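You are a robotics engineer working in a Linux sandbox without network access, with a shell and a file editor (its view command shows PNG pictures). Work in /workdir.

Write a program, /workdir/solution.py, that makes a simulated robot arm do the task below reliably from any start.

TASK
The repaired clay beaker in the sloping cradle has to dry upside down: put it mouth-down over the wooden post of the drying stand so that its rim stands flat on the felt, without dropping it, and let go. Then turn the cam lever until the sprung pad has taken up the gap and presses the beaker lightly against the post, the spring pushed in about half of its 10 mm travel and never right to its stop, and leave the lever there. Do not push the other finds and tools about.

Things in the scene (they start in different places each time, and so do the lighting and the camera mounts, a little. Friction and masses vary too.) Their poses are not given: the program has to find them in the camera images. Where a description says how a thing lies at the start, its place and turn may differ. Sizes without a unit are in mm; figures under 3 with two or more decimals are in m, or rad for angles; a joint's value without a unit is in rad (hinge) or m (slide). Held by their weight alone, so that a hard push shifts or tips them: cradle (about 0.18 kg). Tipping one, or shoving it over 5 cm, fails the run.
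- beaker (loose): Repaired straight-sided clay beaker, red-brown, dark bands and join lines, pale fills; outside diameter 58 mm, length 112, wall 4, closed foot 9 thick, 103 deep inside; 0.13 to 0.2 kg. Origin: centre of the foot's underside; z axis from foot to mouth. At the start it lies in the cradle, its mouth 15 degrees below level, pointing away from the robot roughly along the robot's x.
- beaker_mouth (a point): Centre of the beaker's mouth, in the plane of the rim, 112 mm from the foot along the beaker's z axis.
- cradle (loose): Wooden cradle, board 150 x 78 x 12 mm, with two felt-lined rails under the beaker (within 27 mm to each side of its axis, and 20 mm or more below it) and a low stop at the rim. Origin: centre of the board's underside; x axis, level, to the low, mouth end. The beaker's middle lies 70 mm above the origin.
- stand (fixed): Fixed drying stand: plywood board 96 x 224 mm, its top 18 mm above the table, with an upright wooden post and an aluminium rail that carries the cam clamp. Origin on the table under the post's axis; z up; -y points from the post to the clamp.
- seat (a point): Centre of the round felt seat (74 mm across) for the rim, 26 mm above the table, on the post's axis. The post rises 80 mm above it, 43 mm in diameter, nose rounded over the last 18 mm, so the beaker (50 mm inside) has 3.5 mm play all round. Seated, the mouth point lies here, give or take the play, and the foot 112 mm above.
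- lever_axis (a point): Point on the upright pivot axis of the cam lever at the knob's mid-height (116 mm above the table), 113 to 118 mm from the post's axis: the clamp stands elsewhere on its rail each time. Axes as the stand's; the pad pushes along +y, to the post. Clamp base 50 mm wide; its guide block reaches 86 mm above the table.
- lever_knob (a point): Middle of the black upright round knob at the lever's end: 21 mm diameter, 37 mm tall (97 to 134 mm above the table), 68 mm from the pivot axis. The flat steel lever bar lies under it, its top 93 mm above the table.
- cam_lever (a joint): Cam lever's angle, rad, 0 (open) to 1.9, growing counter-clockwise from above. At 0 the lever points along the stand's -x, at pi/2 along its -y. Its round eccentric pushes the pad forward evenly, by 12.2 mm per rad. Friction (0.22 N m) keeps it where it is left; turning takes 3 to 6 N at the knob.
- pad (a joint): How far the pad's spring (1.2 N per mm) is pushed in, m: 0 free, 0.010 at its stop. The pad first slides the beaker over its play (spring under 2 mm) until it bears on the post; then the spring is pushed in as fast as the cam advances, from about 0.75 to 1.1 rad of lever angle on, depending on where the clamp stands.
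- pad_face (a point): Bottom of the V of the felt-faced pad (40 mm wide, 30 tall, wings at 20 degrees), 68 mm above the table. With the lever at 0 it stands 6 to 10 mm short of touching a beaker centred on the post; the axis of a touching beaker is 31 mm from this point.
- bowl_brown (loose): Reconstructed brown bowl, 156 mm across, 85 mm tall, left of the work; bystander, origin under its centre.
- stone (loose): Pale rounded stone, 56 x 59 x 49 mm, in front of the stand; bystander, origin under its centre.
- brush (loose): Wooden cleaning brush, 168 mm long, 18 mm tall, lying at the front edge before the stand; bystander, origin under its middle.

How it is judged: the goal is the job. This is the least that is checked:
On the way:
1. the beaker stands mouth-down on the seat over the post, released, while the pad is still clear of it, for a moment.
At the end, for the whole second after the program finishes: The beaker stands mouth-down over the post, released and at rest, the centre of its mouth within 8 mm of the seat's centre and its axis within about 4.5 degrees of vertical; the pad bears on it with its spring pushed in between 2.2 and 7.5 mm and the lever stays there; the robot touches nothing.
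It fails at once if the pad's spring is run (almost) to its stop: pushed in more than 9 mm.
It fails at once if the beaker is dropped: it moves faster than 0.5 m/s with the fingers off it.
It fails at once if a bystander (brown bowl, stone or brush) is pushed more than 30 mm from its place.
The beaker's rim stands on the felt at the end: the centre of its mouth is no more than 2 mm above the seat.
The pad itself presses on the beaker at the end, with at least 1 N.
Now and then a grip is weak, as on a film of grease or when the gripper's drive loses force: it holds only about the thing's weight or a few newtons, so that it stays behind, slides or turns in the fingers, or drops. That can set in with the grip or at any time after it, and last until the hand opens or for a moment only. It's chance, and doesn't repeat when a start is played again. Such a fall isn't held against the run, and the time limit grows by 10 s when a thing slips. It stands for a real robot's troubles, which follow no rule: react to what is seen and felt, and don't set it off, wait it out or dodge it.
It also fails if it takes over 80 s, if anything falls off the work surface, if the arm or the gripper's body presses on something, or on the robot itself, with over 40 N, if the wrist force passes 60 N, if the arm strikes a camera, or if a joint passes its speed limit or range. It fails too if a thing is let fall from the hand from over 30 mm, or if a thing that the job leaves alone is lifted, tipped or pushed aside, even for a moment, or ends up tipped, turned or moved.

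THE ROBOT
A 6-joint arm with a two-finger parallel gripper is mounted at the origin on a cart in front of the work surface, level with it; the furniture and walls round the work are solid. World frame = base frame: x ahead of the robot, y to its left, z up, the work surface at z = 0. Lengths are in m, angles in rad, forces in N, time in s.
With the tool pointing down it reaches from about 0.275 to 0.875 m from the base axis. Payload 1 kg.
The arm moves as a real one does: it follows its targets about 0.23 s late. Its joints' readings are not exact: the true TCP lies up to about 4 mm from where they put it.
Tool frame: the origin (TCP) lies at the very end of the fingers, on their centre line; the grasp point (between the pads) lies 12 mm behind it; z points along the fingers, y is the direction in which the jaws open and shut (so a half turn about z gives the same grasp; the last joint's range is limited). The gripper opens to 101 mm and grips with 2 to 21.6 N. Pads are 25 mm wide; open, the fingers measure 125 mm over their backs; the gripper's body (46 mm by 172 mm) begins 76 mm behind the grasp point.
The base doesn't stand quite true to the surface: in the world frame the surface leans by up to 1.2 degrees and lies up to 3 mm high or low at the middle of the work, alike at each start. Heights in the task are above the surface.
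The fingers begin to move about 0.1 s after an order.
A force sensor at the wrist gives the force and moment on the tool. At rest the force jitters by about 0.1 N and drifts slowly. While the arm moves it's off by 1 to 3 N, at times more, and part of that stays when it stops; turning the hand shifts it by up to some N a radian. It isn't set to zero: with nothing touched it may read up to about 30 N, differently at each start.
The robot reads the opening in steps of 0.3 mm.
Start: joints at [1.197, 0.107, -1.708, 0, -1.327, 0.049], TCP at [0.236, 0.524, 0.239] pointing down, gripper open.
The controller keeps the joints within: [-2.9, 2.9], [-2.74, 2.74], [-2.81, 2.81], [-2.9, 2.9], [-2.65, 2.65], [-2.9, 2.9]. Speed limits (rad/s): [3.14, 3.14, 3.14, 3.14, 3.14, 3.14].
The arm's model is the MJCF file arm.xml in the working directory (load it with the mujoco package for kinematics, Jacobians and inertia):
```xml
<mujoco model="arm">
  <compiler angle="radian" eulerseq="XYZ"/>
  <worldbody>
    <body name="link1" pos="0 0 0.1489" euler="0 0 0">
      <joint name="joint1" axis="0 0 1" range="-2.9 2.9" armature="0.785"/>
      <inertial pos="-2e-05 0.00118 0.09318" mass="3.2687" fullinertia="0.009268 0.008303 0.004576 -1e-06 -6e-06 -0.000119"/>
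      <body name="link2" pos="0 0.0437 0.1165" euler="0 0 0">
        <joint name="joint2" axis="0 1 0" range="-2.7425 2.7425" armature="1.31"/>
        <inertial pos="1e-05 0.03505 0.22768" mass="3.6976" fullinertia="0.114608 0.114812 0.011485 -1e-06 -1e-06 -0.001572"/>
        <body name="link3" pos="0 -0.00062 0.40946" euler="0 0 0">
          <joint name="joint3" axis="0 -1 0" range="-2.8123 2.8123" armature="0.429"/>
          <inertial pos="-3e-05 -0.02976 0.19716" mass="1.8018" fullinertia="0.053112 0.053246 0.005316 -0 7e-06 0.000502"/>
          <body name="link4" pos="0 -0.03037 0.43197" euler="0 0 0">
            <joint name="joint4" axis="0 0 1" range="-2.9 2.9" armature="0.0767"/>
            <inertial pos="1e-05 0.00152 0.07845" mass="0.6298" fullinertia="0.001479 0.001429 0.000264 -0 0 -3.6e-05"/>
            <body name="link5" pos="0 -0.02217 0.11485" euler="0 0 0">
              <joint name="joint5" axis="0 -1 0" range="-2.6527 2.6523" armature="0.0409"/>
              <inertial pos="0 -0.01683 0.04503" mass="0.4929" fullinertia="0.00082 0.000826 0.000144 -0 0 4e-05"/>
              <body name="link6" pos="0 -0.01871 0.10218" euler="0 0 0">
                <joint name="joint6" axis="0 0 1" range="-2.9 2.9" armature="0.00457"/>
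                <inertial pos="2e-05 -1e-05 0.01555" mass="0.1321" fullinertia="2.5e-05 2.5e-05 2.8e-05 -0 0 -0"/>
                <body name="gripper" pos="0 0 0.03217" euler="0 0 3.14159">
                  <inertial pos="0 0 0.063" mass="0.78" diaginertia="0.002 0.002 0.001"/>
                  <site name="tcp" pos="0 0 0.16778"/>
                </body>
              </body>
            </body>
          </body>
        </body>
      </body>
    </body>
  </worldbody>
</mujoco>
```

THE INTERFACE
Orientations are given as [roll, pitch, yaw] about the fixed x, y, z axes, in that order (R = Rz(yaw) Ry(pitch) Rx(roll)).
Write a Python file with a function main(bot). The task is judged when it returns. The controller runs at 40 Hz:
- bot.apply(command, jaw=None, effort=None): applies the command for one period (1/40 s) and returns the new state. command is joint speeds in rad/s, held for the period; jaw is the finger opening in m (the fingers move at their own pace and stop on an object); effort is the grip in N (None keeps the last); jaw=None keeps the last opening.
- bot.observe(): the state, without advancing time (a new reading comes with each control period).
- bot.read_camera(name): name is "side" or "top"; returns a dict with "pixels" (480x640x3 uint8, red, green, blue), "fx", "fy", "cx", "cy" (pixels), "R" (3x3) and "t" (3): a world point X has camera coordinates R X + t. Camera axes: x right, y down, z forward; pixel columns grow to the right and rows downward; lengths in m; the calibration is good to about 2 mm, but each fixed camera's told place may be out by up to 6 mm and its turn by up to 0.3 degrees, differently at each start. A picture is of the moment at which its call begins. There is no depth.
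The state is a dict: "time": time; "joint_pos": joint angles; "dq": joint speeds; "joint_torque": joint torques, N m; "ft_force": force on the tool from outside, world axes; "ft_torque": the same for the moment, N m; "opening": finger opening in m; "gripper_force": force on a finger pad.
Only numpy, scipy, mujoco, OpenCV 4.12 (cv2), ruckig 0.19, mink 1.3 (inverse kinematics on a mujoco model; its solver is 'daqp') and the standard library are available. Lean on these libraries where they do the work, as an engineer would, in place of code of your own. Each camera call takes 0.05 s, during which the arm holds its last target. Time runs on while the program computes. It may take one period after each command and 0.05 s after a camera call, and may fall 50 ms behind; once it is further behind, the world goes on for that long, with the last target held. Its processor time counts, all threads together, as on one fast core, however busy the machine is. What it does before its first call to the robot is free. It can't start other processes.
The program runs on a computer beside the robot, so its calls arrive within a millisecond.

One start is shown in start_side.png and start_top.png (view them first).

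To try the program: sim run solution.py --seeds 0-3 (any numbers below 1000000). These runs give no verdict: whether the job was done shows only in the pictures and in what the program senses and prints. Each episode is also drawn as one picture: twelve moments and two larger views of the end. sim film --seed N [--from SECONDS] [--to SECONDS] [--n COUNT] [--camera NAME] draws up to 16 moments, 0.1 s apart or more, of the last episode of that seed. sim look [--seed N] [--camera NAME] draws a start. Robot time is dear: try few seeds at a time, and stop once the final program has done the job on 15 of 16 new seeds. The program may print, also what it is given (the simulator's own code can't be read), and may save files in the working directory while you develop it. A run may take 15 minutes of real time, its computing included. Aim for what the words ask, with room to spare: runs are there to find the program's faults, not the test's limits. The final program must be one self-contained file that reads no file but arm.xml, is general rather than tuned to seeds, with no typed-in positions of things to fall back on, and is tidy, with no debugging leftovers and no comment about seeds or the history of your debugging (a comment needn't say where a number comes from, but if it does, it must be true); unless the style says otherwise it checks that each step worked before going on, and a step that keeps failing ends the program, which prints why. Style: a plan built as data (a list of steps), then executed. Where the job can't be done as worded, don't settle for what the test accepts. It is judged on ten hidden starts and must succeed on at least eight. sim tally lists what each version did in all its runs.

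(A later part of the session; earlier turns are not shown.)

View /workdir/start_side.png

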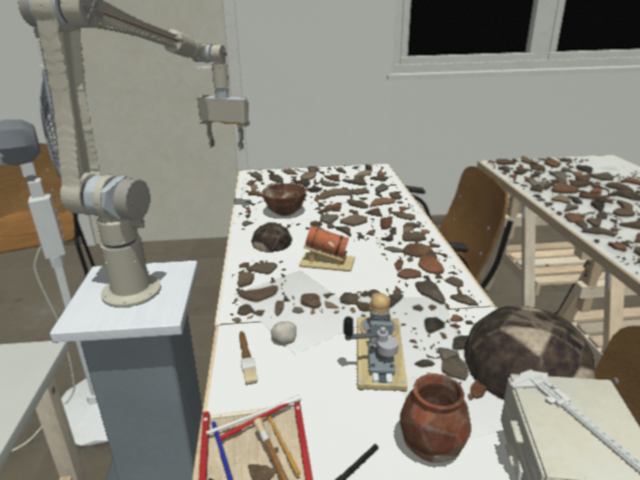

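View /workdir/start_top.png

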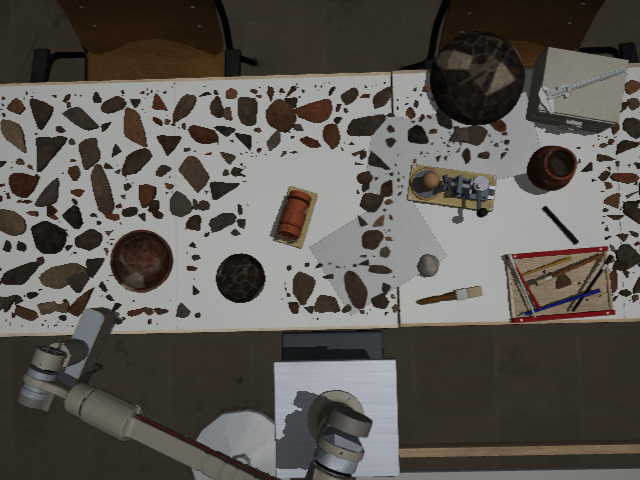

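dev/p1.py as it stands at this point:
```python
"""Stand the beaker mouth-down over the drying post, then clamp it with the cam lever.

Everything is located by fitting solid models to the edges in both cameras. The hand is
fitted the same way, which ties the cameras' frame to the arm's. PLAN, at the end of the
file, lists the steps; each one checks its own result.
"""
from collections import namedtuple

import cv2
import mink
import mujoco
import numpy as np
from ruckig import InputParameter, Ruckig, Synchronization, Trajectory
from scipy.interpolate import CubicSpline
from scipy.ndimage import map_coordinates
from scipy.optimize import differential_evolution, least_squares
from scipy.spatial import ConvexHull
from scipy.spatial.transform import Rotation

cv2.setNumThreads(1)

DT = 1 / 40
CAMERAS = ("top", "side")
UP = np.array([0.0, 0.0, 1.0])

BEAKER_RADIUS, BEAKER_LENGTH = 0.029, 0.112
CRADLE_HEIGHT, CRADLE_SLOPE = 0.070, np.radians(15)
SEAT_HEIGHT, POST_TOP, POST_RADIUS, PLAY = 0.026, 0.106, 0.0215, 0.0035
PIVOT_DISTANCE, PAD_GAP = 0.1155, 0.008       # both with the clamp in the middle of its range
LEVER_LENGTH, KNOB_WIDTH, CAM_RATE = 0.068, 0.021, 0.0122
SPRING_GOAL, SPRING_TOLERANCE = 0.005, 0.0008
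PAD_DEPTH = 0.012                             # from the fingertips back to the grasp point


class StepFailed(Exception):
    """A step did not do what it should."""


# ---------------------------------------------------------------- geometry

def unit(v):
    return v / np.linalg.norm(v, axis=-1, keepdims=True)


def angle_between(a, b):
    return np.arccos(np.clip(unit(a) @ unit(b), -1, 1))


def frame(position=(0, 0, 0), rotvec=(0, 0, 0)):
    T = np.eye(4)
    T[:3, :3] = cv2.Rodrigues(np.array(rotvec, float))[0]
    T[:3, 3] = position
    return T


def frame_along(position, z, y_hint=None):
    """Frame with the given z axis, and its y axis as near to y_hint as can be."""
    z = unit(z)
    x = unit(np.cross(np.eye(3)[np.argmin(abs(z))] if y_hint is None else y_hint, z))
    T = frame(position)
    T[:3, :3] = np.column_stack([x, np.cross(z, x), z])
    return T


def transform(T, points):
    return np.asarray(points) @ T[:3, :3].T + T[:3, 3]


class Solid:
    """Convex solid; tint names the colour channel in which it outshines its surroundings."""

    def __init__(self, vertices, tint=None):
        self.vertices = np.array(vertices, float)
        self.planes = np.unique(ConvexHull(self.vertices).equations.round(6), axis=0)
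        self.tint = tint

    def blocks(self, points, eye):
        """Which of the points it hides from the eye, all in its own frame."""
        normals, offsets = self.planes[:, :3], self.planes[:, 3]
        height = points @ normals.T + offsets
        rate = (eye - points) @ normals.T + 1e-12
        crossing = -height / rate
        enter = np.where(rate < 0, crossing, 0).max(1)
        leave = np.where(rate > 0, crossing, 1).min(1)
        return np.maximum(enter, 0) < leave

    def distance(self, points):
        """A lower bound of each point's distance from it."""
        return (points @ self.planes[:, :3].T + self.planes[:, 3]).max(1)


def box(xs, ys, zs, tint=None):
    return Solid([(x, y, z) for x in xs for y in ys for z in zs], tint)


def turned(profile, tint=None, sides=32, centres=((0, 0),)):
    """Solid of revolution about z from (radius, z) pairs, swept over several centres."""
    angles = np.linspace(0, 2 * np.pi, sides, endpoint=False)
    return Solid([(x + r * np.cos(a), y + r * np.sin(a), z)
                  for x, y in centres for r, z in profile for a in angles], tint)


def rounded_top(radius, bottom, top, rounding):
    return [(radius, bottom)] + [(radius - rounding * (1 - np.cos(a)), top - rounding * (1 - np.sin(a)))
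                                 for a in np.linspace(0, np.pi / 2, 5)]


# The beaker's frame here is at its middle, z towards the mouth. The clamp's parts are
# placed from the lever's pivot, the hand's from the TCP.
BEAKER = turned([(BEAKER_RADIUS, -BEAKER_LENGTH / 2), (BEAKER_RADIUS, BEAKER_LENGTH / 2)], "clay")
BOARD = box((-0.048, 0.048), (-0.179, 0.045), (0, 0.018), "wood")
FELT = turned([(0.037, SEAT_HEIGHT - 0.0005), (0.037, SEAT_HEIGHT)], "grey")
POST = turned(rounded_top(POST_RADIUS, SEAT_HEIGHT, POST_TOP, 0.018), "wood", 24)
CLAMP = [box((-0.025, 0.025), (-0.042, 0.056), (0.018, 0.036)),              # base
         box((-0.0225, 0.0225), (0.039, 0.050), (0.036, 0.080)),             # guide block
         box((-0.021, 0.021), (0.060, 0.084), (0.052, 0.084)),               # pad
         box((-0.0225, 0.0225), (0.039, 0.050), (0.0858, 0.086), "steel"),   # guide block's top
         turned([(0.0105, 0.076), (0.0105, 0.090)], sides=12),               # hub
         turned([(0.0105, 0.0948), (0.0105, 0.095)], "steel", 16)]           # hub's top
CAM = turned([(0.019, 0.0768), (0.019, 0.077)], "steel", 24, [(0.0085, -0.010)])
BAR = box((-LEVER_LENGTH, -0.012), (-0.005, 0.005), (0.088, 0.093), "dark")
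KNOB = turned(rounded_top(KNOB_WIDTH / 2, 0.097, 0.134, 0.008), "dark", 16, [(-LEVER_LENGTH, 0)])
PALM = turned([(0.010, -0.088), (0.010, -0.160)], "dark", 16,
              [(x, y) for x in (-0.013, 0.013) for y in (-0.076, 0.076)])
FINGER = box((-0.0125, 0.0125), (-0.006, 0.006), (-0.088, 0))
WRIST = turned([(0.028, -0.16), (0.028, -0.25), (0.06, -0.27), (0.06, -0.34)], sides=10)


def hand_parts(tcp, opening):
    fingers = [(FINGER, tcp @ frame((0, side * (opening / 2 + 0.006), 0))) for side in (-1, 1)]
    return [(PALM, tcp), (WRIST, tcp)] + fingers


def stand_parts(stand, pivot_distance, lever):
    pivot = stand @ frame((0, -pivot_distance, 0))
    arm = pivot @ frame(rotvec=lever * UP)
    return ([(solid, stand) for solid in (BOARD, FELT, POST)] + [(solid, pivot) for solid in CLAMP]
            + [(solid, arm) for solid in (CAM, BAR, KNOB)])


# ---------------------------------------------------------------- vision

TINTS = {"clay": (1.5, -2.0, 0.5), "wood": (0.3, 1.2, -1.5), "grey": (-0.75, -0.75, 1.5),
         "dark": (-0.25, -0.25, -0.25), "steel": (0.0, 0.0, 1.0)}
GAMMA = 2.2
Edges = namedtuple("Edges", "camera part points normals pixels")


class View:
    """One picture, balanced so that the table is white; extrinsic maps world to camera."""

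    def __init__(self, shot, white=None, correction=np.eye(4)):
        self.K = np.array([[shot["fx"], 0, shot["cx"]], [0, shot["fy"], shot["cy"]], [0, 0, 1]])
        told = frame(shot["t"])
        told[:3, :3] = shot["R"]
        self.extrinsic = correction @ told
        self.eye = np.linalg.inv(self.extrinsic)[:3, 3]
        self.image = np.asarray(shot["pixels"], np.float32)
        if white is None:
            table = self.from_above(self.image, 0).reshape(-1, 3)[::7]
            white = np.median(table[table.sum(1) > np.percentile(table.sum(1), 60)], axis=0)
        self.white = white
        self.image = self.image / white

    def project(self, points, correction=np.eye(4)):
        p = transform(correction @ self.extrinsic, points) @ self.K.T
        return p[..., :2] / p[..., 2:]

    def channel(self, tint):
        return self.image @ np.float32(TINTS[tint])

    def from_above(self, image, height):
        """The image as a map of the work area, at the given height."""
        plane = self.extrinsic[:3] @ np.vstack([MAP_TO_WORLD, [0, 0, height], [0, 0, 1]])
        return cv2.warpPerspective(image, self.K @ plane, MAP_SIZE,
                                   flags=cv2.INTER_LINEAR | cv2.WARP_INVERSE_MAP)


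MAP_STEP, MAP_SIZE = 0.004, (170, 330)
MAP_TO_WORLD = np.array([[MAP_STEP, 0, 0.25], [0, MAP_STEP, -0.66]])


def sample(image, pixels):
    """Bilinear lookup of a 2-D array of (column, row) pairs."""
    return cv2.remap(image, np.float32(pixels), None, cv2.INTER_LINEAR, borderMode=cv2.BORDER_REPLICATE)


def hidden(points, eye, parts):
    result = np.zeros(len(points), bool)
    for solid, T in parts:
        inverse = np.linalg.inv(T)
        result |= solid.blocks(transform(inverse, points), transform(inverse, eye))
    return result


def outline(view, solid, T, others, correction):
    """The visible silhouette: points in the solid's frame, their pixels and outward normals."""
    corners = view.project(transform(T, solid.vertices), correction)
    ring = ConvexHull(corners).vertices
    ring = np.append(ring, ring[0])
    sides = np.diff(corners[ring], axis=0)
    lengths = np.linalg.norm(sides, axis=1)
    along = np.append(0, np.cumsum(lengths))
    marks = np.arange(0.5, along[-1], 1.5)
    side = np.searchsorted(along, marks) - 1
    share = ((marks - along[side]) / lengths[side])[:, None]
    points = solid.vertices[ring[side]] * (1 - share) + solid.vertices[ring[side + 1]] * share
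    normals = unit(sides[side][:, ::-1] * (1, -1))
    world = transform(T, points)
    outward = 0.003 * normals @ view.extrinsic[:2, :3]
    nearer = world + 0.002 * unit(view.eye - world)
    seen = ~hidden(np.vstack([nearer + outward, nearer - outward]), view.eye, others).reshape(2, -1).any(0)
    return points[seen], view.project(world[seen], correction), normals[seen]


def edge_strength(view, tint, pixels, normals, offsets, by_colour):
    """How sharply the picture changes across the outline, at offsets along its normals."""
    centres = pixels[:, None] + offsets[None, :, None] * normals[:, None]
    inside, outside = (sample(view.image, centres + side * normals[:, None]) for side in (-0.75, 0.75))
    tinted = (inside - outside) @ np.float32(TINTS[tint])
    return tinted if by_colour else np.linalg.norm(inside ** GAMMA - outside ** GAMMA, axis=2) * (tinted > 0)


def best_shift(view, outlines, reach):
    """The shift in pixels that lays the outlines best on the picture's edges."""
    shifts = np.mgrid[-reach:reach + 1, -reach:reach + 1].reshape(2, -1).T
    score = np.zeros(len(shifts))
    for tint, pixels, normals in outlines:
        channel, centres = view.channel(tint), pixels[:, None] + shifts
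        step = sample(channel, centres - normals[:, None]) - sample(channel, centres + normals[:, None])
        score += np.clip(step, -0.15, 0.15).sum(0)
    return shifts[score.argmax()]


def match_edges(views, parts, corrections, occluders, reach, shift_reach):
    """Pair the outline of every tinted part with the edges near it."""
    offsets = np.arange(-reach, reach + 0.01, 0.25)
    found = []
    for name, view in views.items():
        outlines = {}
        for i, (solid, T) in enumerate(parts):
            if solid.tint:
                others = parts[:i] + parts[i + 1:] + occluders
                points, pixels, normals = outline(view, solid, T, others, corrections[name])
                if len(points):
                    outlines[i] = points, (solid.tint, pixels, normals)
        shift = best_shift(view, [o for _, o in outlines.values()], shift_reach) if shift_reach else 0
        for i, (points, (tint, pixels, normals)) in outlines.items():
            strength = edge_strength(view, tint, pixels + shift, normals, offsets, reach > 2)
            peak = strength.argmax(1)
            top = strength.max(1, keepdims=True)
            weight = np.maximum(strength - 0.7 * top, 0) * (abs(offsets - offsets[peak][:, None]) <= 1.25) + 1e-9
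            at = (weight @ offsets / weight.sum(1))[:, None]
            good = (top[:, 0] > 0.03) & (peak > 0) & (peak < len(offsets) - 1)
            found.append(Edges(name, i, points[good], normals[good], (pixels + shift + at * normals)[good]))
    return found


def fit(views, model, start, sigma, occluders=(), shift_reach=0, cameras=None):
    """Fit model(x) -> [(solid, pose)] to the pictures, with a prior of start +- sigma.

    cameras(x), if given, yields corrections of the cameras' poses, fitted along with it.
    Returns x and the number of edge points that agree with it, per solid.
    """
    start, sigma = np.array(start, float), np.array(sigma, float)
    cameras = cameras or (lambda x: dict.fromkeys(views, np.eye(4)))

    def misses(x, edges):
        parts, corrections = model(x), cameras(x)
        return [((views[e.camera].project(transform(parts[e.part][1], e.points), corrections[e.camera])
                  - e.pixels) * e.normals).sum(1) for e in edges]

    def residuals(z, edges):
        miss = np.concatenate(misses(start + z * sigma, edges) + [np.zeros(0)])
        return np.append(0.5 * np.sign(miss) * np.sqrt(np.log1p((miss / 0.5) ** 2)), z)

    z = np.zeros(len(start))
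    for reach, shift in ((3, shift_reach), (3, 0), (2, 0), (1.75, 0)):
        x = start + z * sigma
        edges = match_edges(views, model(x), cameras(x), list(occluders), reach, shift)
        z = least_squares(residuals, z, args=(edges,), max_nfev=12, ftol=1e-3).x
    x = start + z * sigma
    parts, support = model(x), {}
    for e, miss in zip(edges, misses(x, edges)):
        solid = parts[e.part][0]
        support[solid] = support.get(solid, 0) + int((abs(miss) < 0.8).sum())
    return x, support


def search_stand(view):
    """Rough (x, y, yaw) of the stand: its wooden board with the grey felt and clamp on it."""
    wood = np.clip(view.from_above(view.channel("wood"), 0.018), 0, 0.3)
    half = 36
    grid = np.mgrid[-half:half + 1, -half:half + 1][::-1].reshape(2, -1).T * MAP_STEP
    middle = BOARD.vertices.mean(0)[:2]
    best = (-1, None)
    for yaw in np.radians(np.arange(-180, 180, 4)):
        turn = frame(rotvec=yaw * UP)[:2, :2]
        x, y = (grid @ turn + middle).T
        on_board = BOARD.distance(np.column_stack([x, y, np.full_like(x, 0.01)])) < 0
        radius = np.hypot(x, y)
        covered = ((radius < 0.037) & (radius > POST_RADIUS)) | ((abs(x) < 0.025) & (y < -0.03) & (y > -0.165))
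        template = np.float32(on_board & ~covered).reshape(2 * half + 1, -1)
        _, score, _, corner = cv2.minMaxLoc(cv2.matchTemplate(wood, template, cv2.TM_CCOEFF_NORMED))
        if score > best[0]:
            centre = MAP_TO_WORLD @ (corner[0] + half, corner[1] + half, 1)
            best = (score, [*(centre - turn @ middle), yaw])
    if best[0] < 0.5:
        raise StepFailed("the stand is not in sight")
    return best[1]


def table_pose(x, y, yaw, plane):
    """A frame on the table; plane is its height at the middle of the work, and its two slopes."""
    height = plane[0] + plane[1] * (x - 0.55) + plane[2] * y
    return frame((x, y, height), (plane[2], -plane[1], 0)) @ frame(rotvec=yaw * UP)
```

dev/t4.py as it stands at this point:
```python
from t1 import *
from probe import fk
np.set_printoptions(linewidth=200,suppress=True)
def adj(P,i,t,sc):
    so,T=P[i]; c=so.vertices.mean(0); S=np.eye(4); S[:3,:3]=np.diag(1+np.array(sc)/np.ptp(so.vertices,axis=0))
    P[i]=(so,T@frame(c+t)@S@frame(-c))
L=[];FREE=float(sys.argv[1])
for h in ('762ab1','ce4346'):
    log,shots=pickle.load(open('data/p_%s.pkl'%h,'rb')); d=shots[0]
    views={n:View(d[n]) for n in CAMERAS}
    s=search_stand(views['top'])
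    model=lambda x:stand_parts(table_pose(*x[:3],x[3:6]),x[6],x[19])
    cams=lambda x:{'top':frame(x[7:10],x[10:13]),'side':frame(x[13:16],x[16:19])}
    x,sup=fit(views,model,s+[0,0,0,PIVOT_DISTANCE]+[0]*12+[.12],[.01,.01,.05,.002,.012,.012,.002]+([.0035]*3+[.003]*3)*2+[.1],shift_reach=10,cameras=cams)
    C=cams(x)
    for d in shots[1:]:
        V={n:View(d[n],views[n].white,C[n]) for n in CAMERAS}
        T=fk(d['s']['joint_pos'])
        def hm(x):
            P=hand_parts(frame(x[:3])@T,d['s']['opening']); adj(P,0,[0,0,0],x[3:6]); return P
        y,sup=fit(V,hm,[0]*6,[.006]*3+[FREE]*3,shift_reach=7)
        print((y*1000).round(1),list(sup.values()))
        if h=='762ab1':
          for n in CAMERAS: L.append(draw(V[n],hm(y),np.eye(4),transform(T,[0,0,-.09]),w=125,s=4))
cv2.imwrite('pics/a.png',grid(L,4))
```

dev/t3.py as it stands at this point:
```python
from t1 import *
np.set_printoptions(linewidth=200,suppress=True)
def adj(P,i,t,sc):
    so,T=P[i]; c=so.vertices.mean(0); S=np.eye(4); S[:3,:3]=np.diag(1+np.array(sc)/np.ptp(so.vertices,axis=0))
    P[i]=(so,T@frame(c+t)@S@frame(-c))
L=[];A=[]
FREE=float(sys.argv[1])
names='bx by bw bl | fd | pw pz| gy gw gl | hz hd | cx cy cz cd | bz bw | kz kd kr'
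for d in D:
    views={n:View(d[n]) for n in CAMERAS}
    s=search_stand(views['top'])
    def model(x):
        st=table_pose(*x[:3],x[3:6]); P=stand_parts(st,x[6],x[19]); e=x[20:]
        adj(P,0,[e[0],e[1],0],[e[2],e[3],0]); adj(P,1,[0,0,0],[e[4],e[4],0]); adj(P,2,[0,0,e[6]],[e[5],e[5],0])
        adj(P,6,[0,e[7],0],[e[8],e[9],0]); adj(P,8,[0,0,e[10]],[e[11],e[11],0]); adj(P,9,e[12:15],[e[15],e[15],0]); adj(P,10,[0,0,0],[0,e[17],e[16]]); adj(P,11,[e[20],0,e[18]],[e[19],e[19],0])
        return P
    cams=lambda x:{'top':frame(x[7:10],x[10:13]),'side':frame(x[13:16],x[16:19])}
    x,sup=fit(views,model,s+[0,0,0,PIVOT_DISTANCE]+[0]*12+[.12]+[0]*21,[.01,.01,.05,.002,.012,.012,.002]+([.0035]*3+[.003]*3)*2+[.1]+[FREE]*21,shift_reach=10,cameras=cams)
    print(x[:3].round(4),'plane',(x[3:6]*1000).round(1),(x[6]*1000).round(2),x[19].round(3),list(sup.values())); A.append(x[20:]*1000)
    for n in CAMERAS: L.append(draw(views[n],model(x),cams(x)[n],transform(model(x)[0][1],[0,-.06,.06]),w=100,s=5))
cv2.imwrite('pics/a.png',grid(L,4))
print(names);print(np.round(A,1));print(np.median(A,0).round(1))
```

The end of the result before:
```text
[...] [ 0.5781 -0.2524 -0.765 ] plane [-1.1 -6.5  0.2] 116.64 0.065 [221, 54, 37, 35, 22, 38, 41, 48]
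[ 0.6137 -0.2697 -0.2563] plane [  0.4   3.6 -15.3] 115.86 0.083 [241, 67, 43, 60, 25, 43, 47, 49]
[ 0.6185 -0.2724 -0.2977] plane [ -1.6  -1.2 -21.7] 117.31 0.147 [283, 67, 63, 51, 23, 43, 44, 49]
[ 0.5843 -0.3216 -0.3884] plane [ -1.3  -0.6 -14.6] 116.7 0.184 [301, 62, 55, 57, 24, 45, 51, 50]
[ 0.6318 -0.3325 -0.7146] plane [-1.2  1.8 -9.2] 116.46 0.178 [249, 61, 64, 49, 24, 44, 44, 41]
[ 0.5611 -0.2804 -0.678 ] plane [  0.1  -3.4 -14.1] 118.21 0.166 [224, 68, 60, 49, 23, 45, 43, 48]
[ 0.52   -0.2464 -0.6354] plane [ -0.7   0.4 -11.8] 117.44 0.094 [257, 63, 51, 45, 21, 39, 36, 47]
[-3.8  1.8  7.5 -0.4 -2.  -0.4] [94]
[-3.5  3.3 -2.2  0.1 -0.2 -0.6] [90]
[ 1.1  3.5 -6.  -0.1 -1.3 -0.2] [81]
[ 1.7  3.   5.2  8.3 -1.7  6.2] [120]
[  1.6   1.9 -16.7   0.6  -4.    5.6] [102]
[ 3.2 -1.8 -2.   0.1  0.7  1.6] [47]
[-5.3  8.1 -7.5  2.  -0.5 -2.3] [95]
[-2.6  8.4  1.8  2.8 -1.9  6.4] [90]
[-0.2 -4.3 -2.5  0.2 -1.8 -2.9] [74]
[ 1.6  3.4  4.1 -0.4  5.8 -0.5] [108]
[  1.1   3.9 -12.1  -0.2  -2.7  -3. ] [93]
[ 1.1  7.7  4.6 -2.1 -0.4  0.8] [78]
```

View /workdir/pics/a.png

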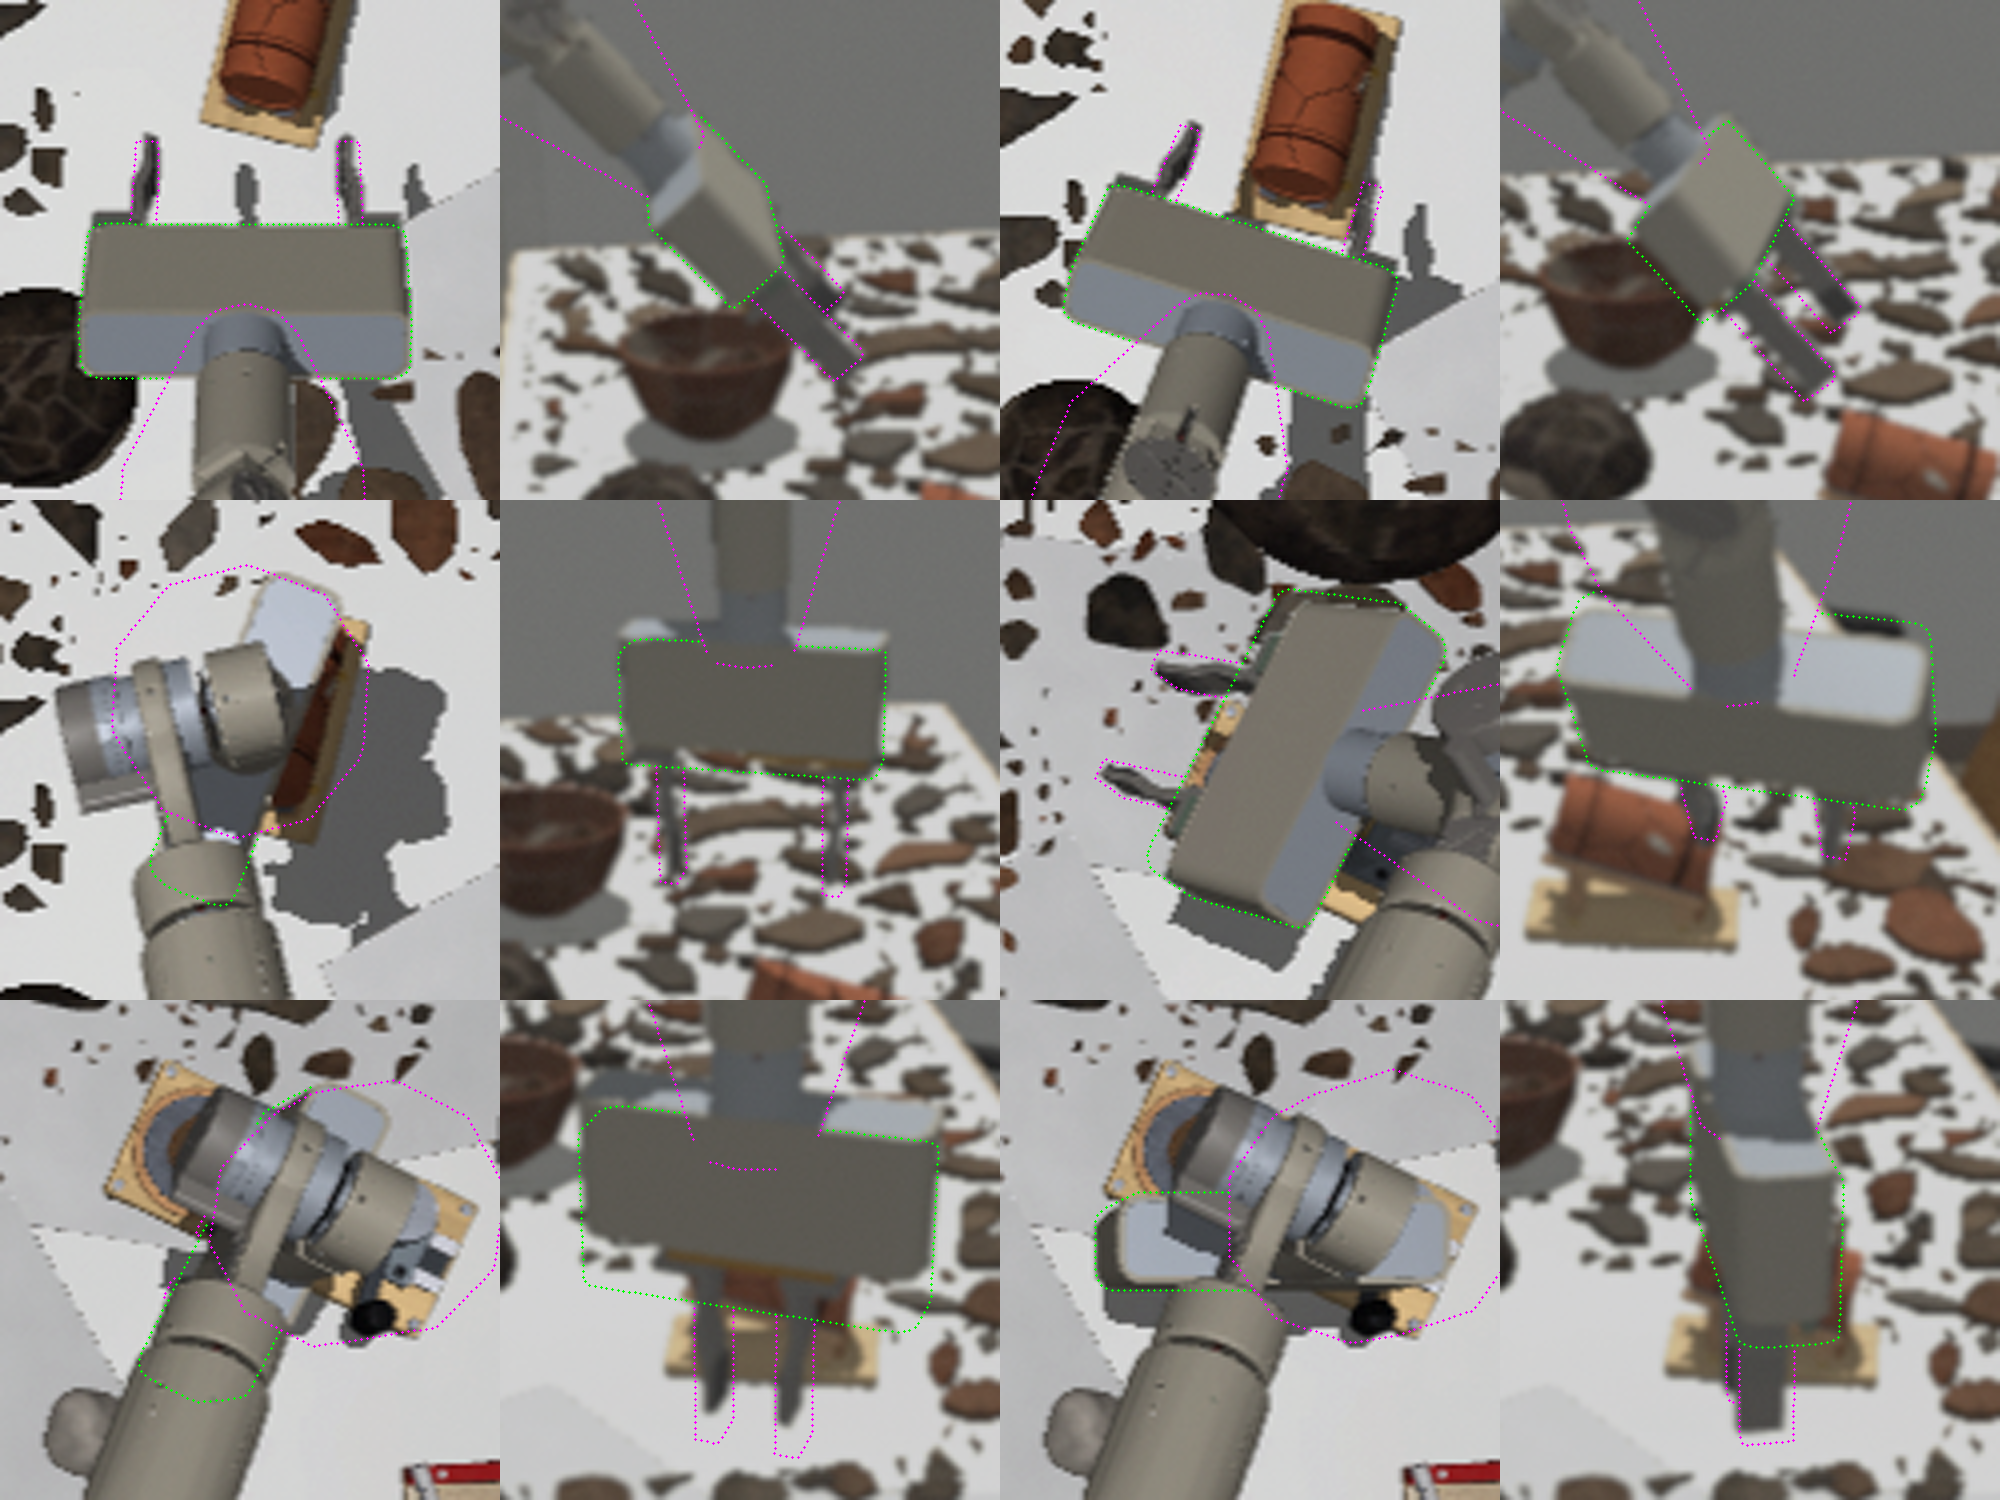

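```bash
cd /workdir; python - <<'E'
s=open('dev/p1.py').read()
a=s.index('PALM ='); b=s.index('def stand_parts')
s=s[:a]+'''PALM_CORNERS = [(x, y) for x in (-0.013, 0.013) for y in (-0.076, 0.076)]
PALM = turned([(0.010, -0.088), (0.010, -0.160)], "any", 16, PALM_CORNERS)
PALM_BACK = turned([(0.008, -0.1605), (0.008, -0.1607)], "blue", 16, PALM_CORNERS)
FINGER = box((-0.0125, 0.0125), (-0.005, 0.005), (-0.088, 0), "dark")
NECK = turned([(0.025, -0.16), (0.025, -0.27)], sides=10)
WRIST = turned([(0.07, -0.265), (0.07, -0.34)], sides=10)


def hand_parts(tcp, opening):
    fingers = [(FINGER, tcp @ frame((0, side * (opening / 2 + 0.005), 0))) for side in (-1, 1)]
    return [(solid, tcp) for solid in (PALM, PALM_BACK, NECK, WRIST)] + fingers


'''+s[b:]
s=s.replace('"steel": (0.0, 0.0, 1.0)}','"steel": (0.0, 0.0, 1.0), "blue": (-2.0, 0.0, 2.0)}')
a=s.index('def edge_strength'); b=s.index('def match_edges')
s=s[:a]+'''def edge_strength(view, tint, centres, normals, sharp=False):
    """How much the picture changes across an outline, at several places for each normal.

    The change in the tint finds the right edge; the change in light (sharp) places it best.
    """
    inside, outside = (sample(view.image, centres + side * normals[:, None]) for side in (-0.75, 0.75))
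    if tint == "any":
        tinted = 0.5 * np.linalg.norm(inside - outside, axis=2)
    else:
        tinted = (inside - outside) @ np.float32(TINTS[tint])
    return np.linalg.norm(inside ** GAMMA - outside ** GAMMA, axis=2) * (tinted > 0) if sharp else tinted


def best_shift(view, outlines, reach):
    """The shift in pixels that lays the outlines best on the picture's edges."""
    shifts = np.mgrid[-reach:reach + 1, -reach:reach + 1].reshape(2, -1).T
    score = np.zeros(len(shifts))
    for tint, pixels, normals in outlines:
        score += np.clip(edge_strength(view, tint, pixels[:, None] + shifts, normals), -0.1, 0.1).sum(0)
    return shifts[score.argmax()]


'''+s[b:]
s=s.replace('''            strength = edge_strength(view, tint, pixels + shift, normals, offsets, reach > 2)
''','''            centres = (pixels + shift)[:, None] + offsets[:, None] * normals[:, None]
            strength = edge_strength(view, tint, centres, normals, reach <= 2 and parts[i][0] not in SOFT)
''').replace('GAMMA = 2.2','GAMMA = 2.2\nSOFT=[]')
s=s.replace('(0.039, 0.050)','(0.039, 0.049)').replace('0.0105, 0.0948), (0.0105, 0.095','0.011, 0.0948), (0.011, 0.095').replace('0.0768), (0.019, 0.077)], "steel", 24, [(0.0085, -0.010)','0.0778), (0.019, 0.078)], "steel", 24, [(0.0085, -0.0104)').replace('(-0.005, 0.005), (0.088','(-0.0055, 0.0055), (0.088')
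open('dev/p1.py','w').write(s)
E
sed -i 's/adj(P,0,\[0,0,0\],x\[3:6\]); return P/adj(P,0,[0,0,x[9]],x[3:6]); adj(P,1,[0,0,x[8]],[x[6],x[7],0]); return P/; s/\[0\]\*6,\[.006\]\*3+\[FREE\]\*3/[0]*10,[.006]*3+[FREE]*7/' dev/t4.py
export OMP_NUM_THREADS=1; python dev/t4.py .00001;echo; python dev/t4.py .003
for v in "" "p1.SOFT+=[BOARD]" "p1.SOFT+=[BOARD,POST,FELT]" "p1.BOARD=box((-.048,.048),(-.179,.045),(.0178,.018),'wood')" "p1.BOARD=box((-.048,.048),(-.179,.045),(.0178,.018),'wood');p1.SOFT+=[p1.BOARD]"; do echo "== $v"; sed "s/^L=\[\];A=\[\]/L=[];A=[];$v/; s/pics\/a.png/pics\/b.png/; s/s=search_stand(views\['top'\])/B=p1.BOARD;p1.BOARD=BOARD;s=search_stand(views['top']);p1.BOARD=B/" dev/t3.py > dev/tmp.py; python dev/tmp.py .00001 | head -8; done
```

View /workdir/pics/a.png

```text
[-3.9  2.2  3.  -0.  -0.  -0.  -0.   0.   0.  -0. ] [126, 103, 57]
[-3.1  3.3  5.  -0.  -0.  -0.   0.  -0.   0.  -0. ] [88, 98, 52]
[-0.2 -5.3  9.3  0.  -0.  -0.  -0.   0.   0.  -0. ] [60, 32, 21]
[-1.3 -2.6  3.6 -0.  -0.  -0.  -0.   0.   0.  -0. ] [115, 171, 58]
[ 1.3  6.2  3.7 -0.  -0.  -0.   0.   0.   0.  -0. ] [95, 36, 24]
[ 1.6  1.5  5.1 -0.  -0.  -0.   0.   0.   0.  -0. ] [57, 60, 28]
[-6.1  8.   3.8 -0.  -0.  -0.  -0.   0.   0.  -0. ] [126, 101, 57]
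[-6.3  9.8  2.7 -0.  -0.  -0.  -0.  -0.   0.  -0. ] [120, 69, 59]
[ -2.3 -10.1  11.9  -0.   -0.    0.   -0.   -0.   -0.    0. ] [40, 41, 23]
[-1.7  5.3  2.5 -0.  -0.  -0.   0.  -0.   0.  -0. ] [87, 147, 51]
[ 2.1  9.8  3.7 -0.  -0.  -0.   0.   0.   0.  -0. ] [96, 54, 34]
[ 0.8  8.9  4.1 -0.  -0.  -0.   0.   0.   0.  -0. ] [70, 60, 31]

[-1.6  2.2  0.9 -0.8 -1.6 -1.3 -0.7  0.1 -2.9 -3.1] [123, 106, 61]
[-0.9  2.3  2.3 -3.1 -1.1  1.7  1.5 -0.8 -3.5 -4.8] [137, 55, 68]
[-0.1 -3.3  6.8  3.1 -1.7 -0.7 -1.  -0.1 -0.4 -2.3] [68, 8, 24]
[-0.8 -2.   2.2 -0.6 -2.4  0.5 -0.3  0.3 -1.4 -1.6] [154, 135, 58]
[ 2.1  6.   2.1  0.2 -2.8 -0.6  1.3  2.3 -1.2 -1.8] [98, 73, 34]
[ 1.2  1.7  1.2 -2.8 -2.1 -2.  -0.4  0.9 -3.6 -4. ] [70, 62, 44]
[-2.2  7.9  0.3  2.2 -2.6  2.4 -1.8  0.1 -5.   2.5] [106, 115, 64]
[-2.6  8.6 -1.2 -1.6 -1.2 -1.9 -2.9  0.2 -3.8 -4.5] [122, 86, 71]
[-0.6 -3.2  6.   1.1 -1.2  0.1  0.1  0.2 -3.5  1.4] [50, 68, 24]
[-0.9  6.5  1.1 -0.4 -2.1 -1.1  1.3 -0.3 -1.9 -3.6] [170, 125, 62]
[ 1.8  8.7  3.4  1.  -1.5 -0.4 -1.4  0.1 -0.1 -1.4] [97, 59, 33]
[ 0.8  8.3  4.  -1.9 -0.4 -0.5  1.3  1.9 -0.6 -1.4] [85, 58, 32]
== 
[ 0.6155 -0.3152 -0.4375] plane [ -0.3  -0.6 -10.8] 113.72 0.14 [293, 58, 57, 60, 24, 46, 47, 43]
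[ 0.5781 -0.2525 -0.7647] plane [-1.  -6.3  1.3] 116.31 0.067 [223, 55, 39, 40, 25, 40, 42, 48]
[ 0.6136 -0.2696 -0.2562] plane [  0.5   4.1 -11.5] 115.46 0.082 [239, 67, 43, 60, 25, 45, 50, 49]
[ 0.6184 -0.2722 -0.2978] plane [ -1.5  -0.3 -18.7] 116.79 0.146 [277, 67, 64, 53, 25, 44, 51, 48]
[ 0.5843 -0.3215 -0.3885] plane [ -1.2   0.2 -12.9] 116.35 0.186 [301, 63, 54, 59, 26, 46, 53, 50]
[ 0.6318 -0.3327 -0.7147] plane [-1.1  2.3 -7.6] 116.07 0.179 [242, 61, 64, 49, 26, 43, 49, 42]
[ 0.5612 -0.2804 -0.6776] plane [  0.1  -2.3 -13.5] 117.94 0.166 [225, 68, 59, 47, 23, 45, 53, 48]
[ 0.5201 -0.2462 -0.6355] plane [-0.6  1.1 -9.7] 117.09 0.095 [254, 63, 53, 43, 24, 39, 40, 46]
== p1.SOFT+=[BOARD]
[ 0.618  -0.3062 -0.4403] plane [-2.4 -2.7 -3.1] 114.88 0.152 [198, 55, 56, 58, 24, 45, 47, 41]
[ 0.5799 -0.2462 -0.7634] plane [-2.8 -4.9  9.9] 117.12 0.069 [189, 47, 30, 33, 24, 38, 43, 41]
[ 0.6156 -0.263  -0.2572] plane [-1.6  4.5 -7.5] 115.88 0.087 [203, 68, 43, 62, 24, 40, 50, 47]
[ 0.6181 -0.2738 -0.2993] plane [ -1.6  -2.4 -12.3] 115.6 0.15 [205, 65, 61, 54, 25, 44, 49, 48]
[ 0.5864 -0.3126 -0.3901] plane [-2.7  1.9  1.4] 116.76 0.187 [219, 56, 57, 57, 26, 45, 52, 38]
[ 0.6309 -0.3377 -0.712 ] plane [ -0.7   1.3 -10.3] 115.69 0.173 [156, 58, 64, 50, 27, 43, 51, 46]
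[ 0.5609 -0.2865 -0.6752] plane [ -0.2   1.4 -17.1] 117.57 0.157 [139, 67, 57, 48, 25, 45, 49, 49]
[ 0.5197 -0.2529 -0.6355] plane [ -0.8   1.7 -10.9] 116.34 0.095 [144, 63, 50, 44, 24, 40, 40, 47]
== p1.SOFT+=[BOARD,POST,FELT]
[ 0.6185 -0.3057 -0.4405] plane [-2.8 -3.7 -2.6] 114.4 0.153 [207, 59, 66, 58, 23, 45, 47, 40]
[ 0.58   -0.2466 -0.7656] plane [-3.2 -8.3  5.6] 117.07 0.074 [163, 48, 65, 37, 23, 39, 44, 42]
[ 0.6165 -0.2615 -0.2573] plane [-2.2  5.1 -8.5] 115.86 0.087 [208, 68, 54, 61, 24, 41, 51, 46]
[ 0.6185 -0.2733 -0.3005] plane [ -1.9  -2.8 -12.7] 115.7 0.152 [205, 66, 52, 54, 25, 44, 49, 48]
[ 0.587  -0.3129 -0.3917] plane [-3.1  1.8  1.9] 116.06 0.189 [205, 60, 61, 57, 26, 45, 52, 37]
[ 0.6315 -0.335  -0.71  ] plane [-1.2  2.9 -7.7] 115.32 0.171 [154, 64, 55, 49, 27, 42, 52, 43]
[ 0.5616 -0.2848 -0.6741] plane [ -0.5   0.7 -15. ] 117.5 0.156 [140, 67, 67, 47, 26, 45, 49, 48]
[ 0.5201 -0.2517 -0.6336] plane [ -1.1   1.5 -11.8] 116.47 0.093 [142, 68, 60, 43, 25, 40, 40, 47]
== p1.BOARD=box((-.048,.048),(-.179,.045),(.0178,.018),'wood')
[ 0.6145 -0.3179 -0.4335] plane [  0.3  -1.5 -21.9] 114.99 0.136 [260, 58, 59, 61, 25, 48, 46, 45]
[ 0.5765 -0.2594 -0.7609] plane [-0.3 -3.1 -9.2] 115.92 0.059 [225, 68, 46, 41, 23, 39, 43, 46]
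[ 0.6131 -0.2692 -0.2553] plane [  0.9   3.1 -13.5] 116.09 0.083 [221, 67, 43, 61, 25, 44, 47, 49]
[ 0.6165 -0.2758 -0.2962] plane [  0.2  -3.4 -19.6] 116.36 0.147 [252, 67, 63, 53, 25, 44, 49, 49]
[ 0.5824 -0.3266 -0.3836] plane [  0.4  -0.3 -19.4] 116.58 0.18 [259, 59, 60, 60, 25, 48, 54, 51]
[ 0.629  -0.338  -0.7099] plane [  0.6   1.7 -12.5] 115.49 0.168 [215, 58, 61, 50, 27, 43, 51, 47]
[ 0.5601 -0.2858 -0.6736] plane [  0.8  -0.6 -21.3] 117.94 0.156 [169, 69, 60, 48, 24, 45, 51, 50]
[ 0.5183 -0.2506 -0.6331] plane [  0.8  -0.7 -13.8] 116.77 0.092 [235, 65, 57, 46, 25, 39, 40, 45]
== p1.BOARD=box((-.048,.048),(-.179,.045),(.0178,.018),'wood');p1.SOFT+=[p1.BOARD]
[ 0.6156 -0.3141 -0.4383] plane [-0.1 -0.  -6.3] 113.71 0.142 [289, 58, 58, 60, 25, 45, 46, 42]
[ 0.5773 -0.2635 -0.763 ] plane [-0.1 -3.5 -8.4] 115.62 0.063 [209, 68, 42, 42, 23, 40, 43, 44]
[ 0.6142 -0.2667 -0.2581] plane [ 0.2  0.6 -6. ] 115.47 0.089 [262, 67, 43, 61, 25, 41, 51, 48]
[ 0.617  -0.2757 -0.2985] plane [ -0.3  -5.4 -12. ] 115.6 0.152 [269, 66, 63, 54, 25, 43, 48, 48]
[ 0.5837 -0.3233 -0.3894] plane [-0.2  1.2 -4. ] 115.09 0.185 [289, 62, 55, 59, 26, 45, 53, 44]
[ 0.63   -0.3425 -0.7105] plane [  0.3   3.3 -12.8] 115.22 0.165 [280, 59, 65, 50, 25, 42, 53, 46]
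[ 0.561  -0.2892 -0.6758] plane [  0.4   0.8 -19.1] 117.64 0.156 [269, 69, 56, 48, 25, 45, 48, 49]
[ 0.5195 -0.2555 -0.6358] plane [  0.2  -0.3 -11.6] 116.36 0.095 [266, 62, 55, 45, 23, 39, 42, 46]
```

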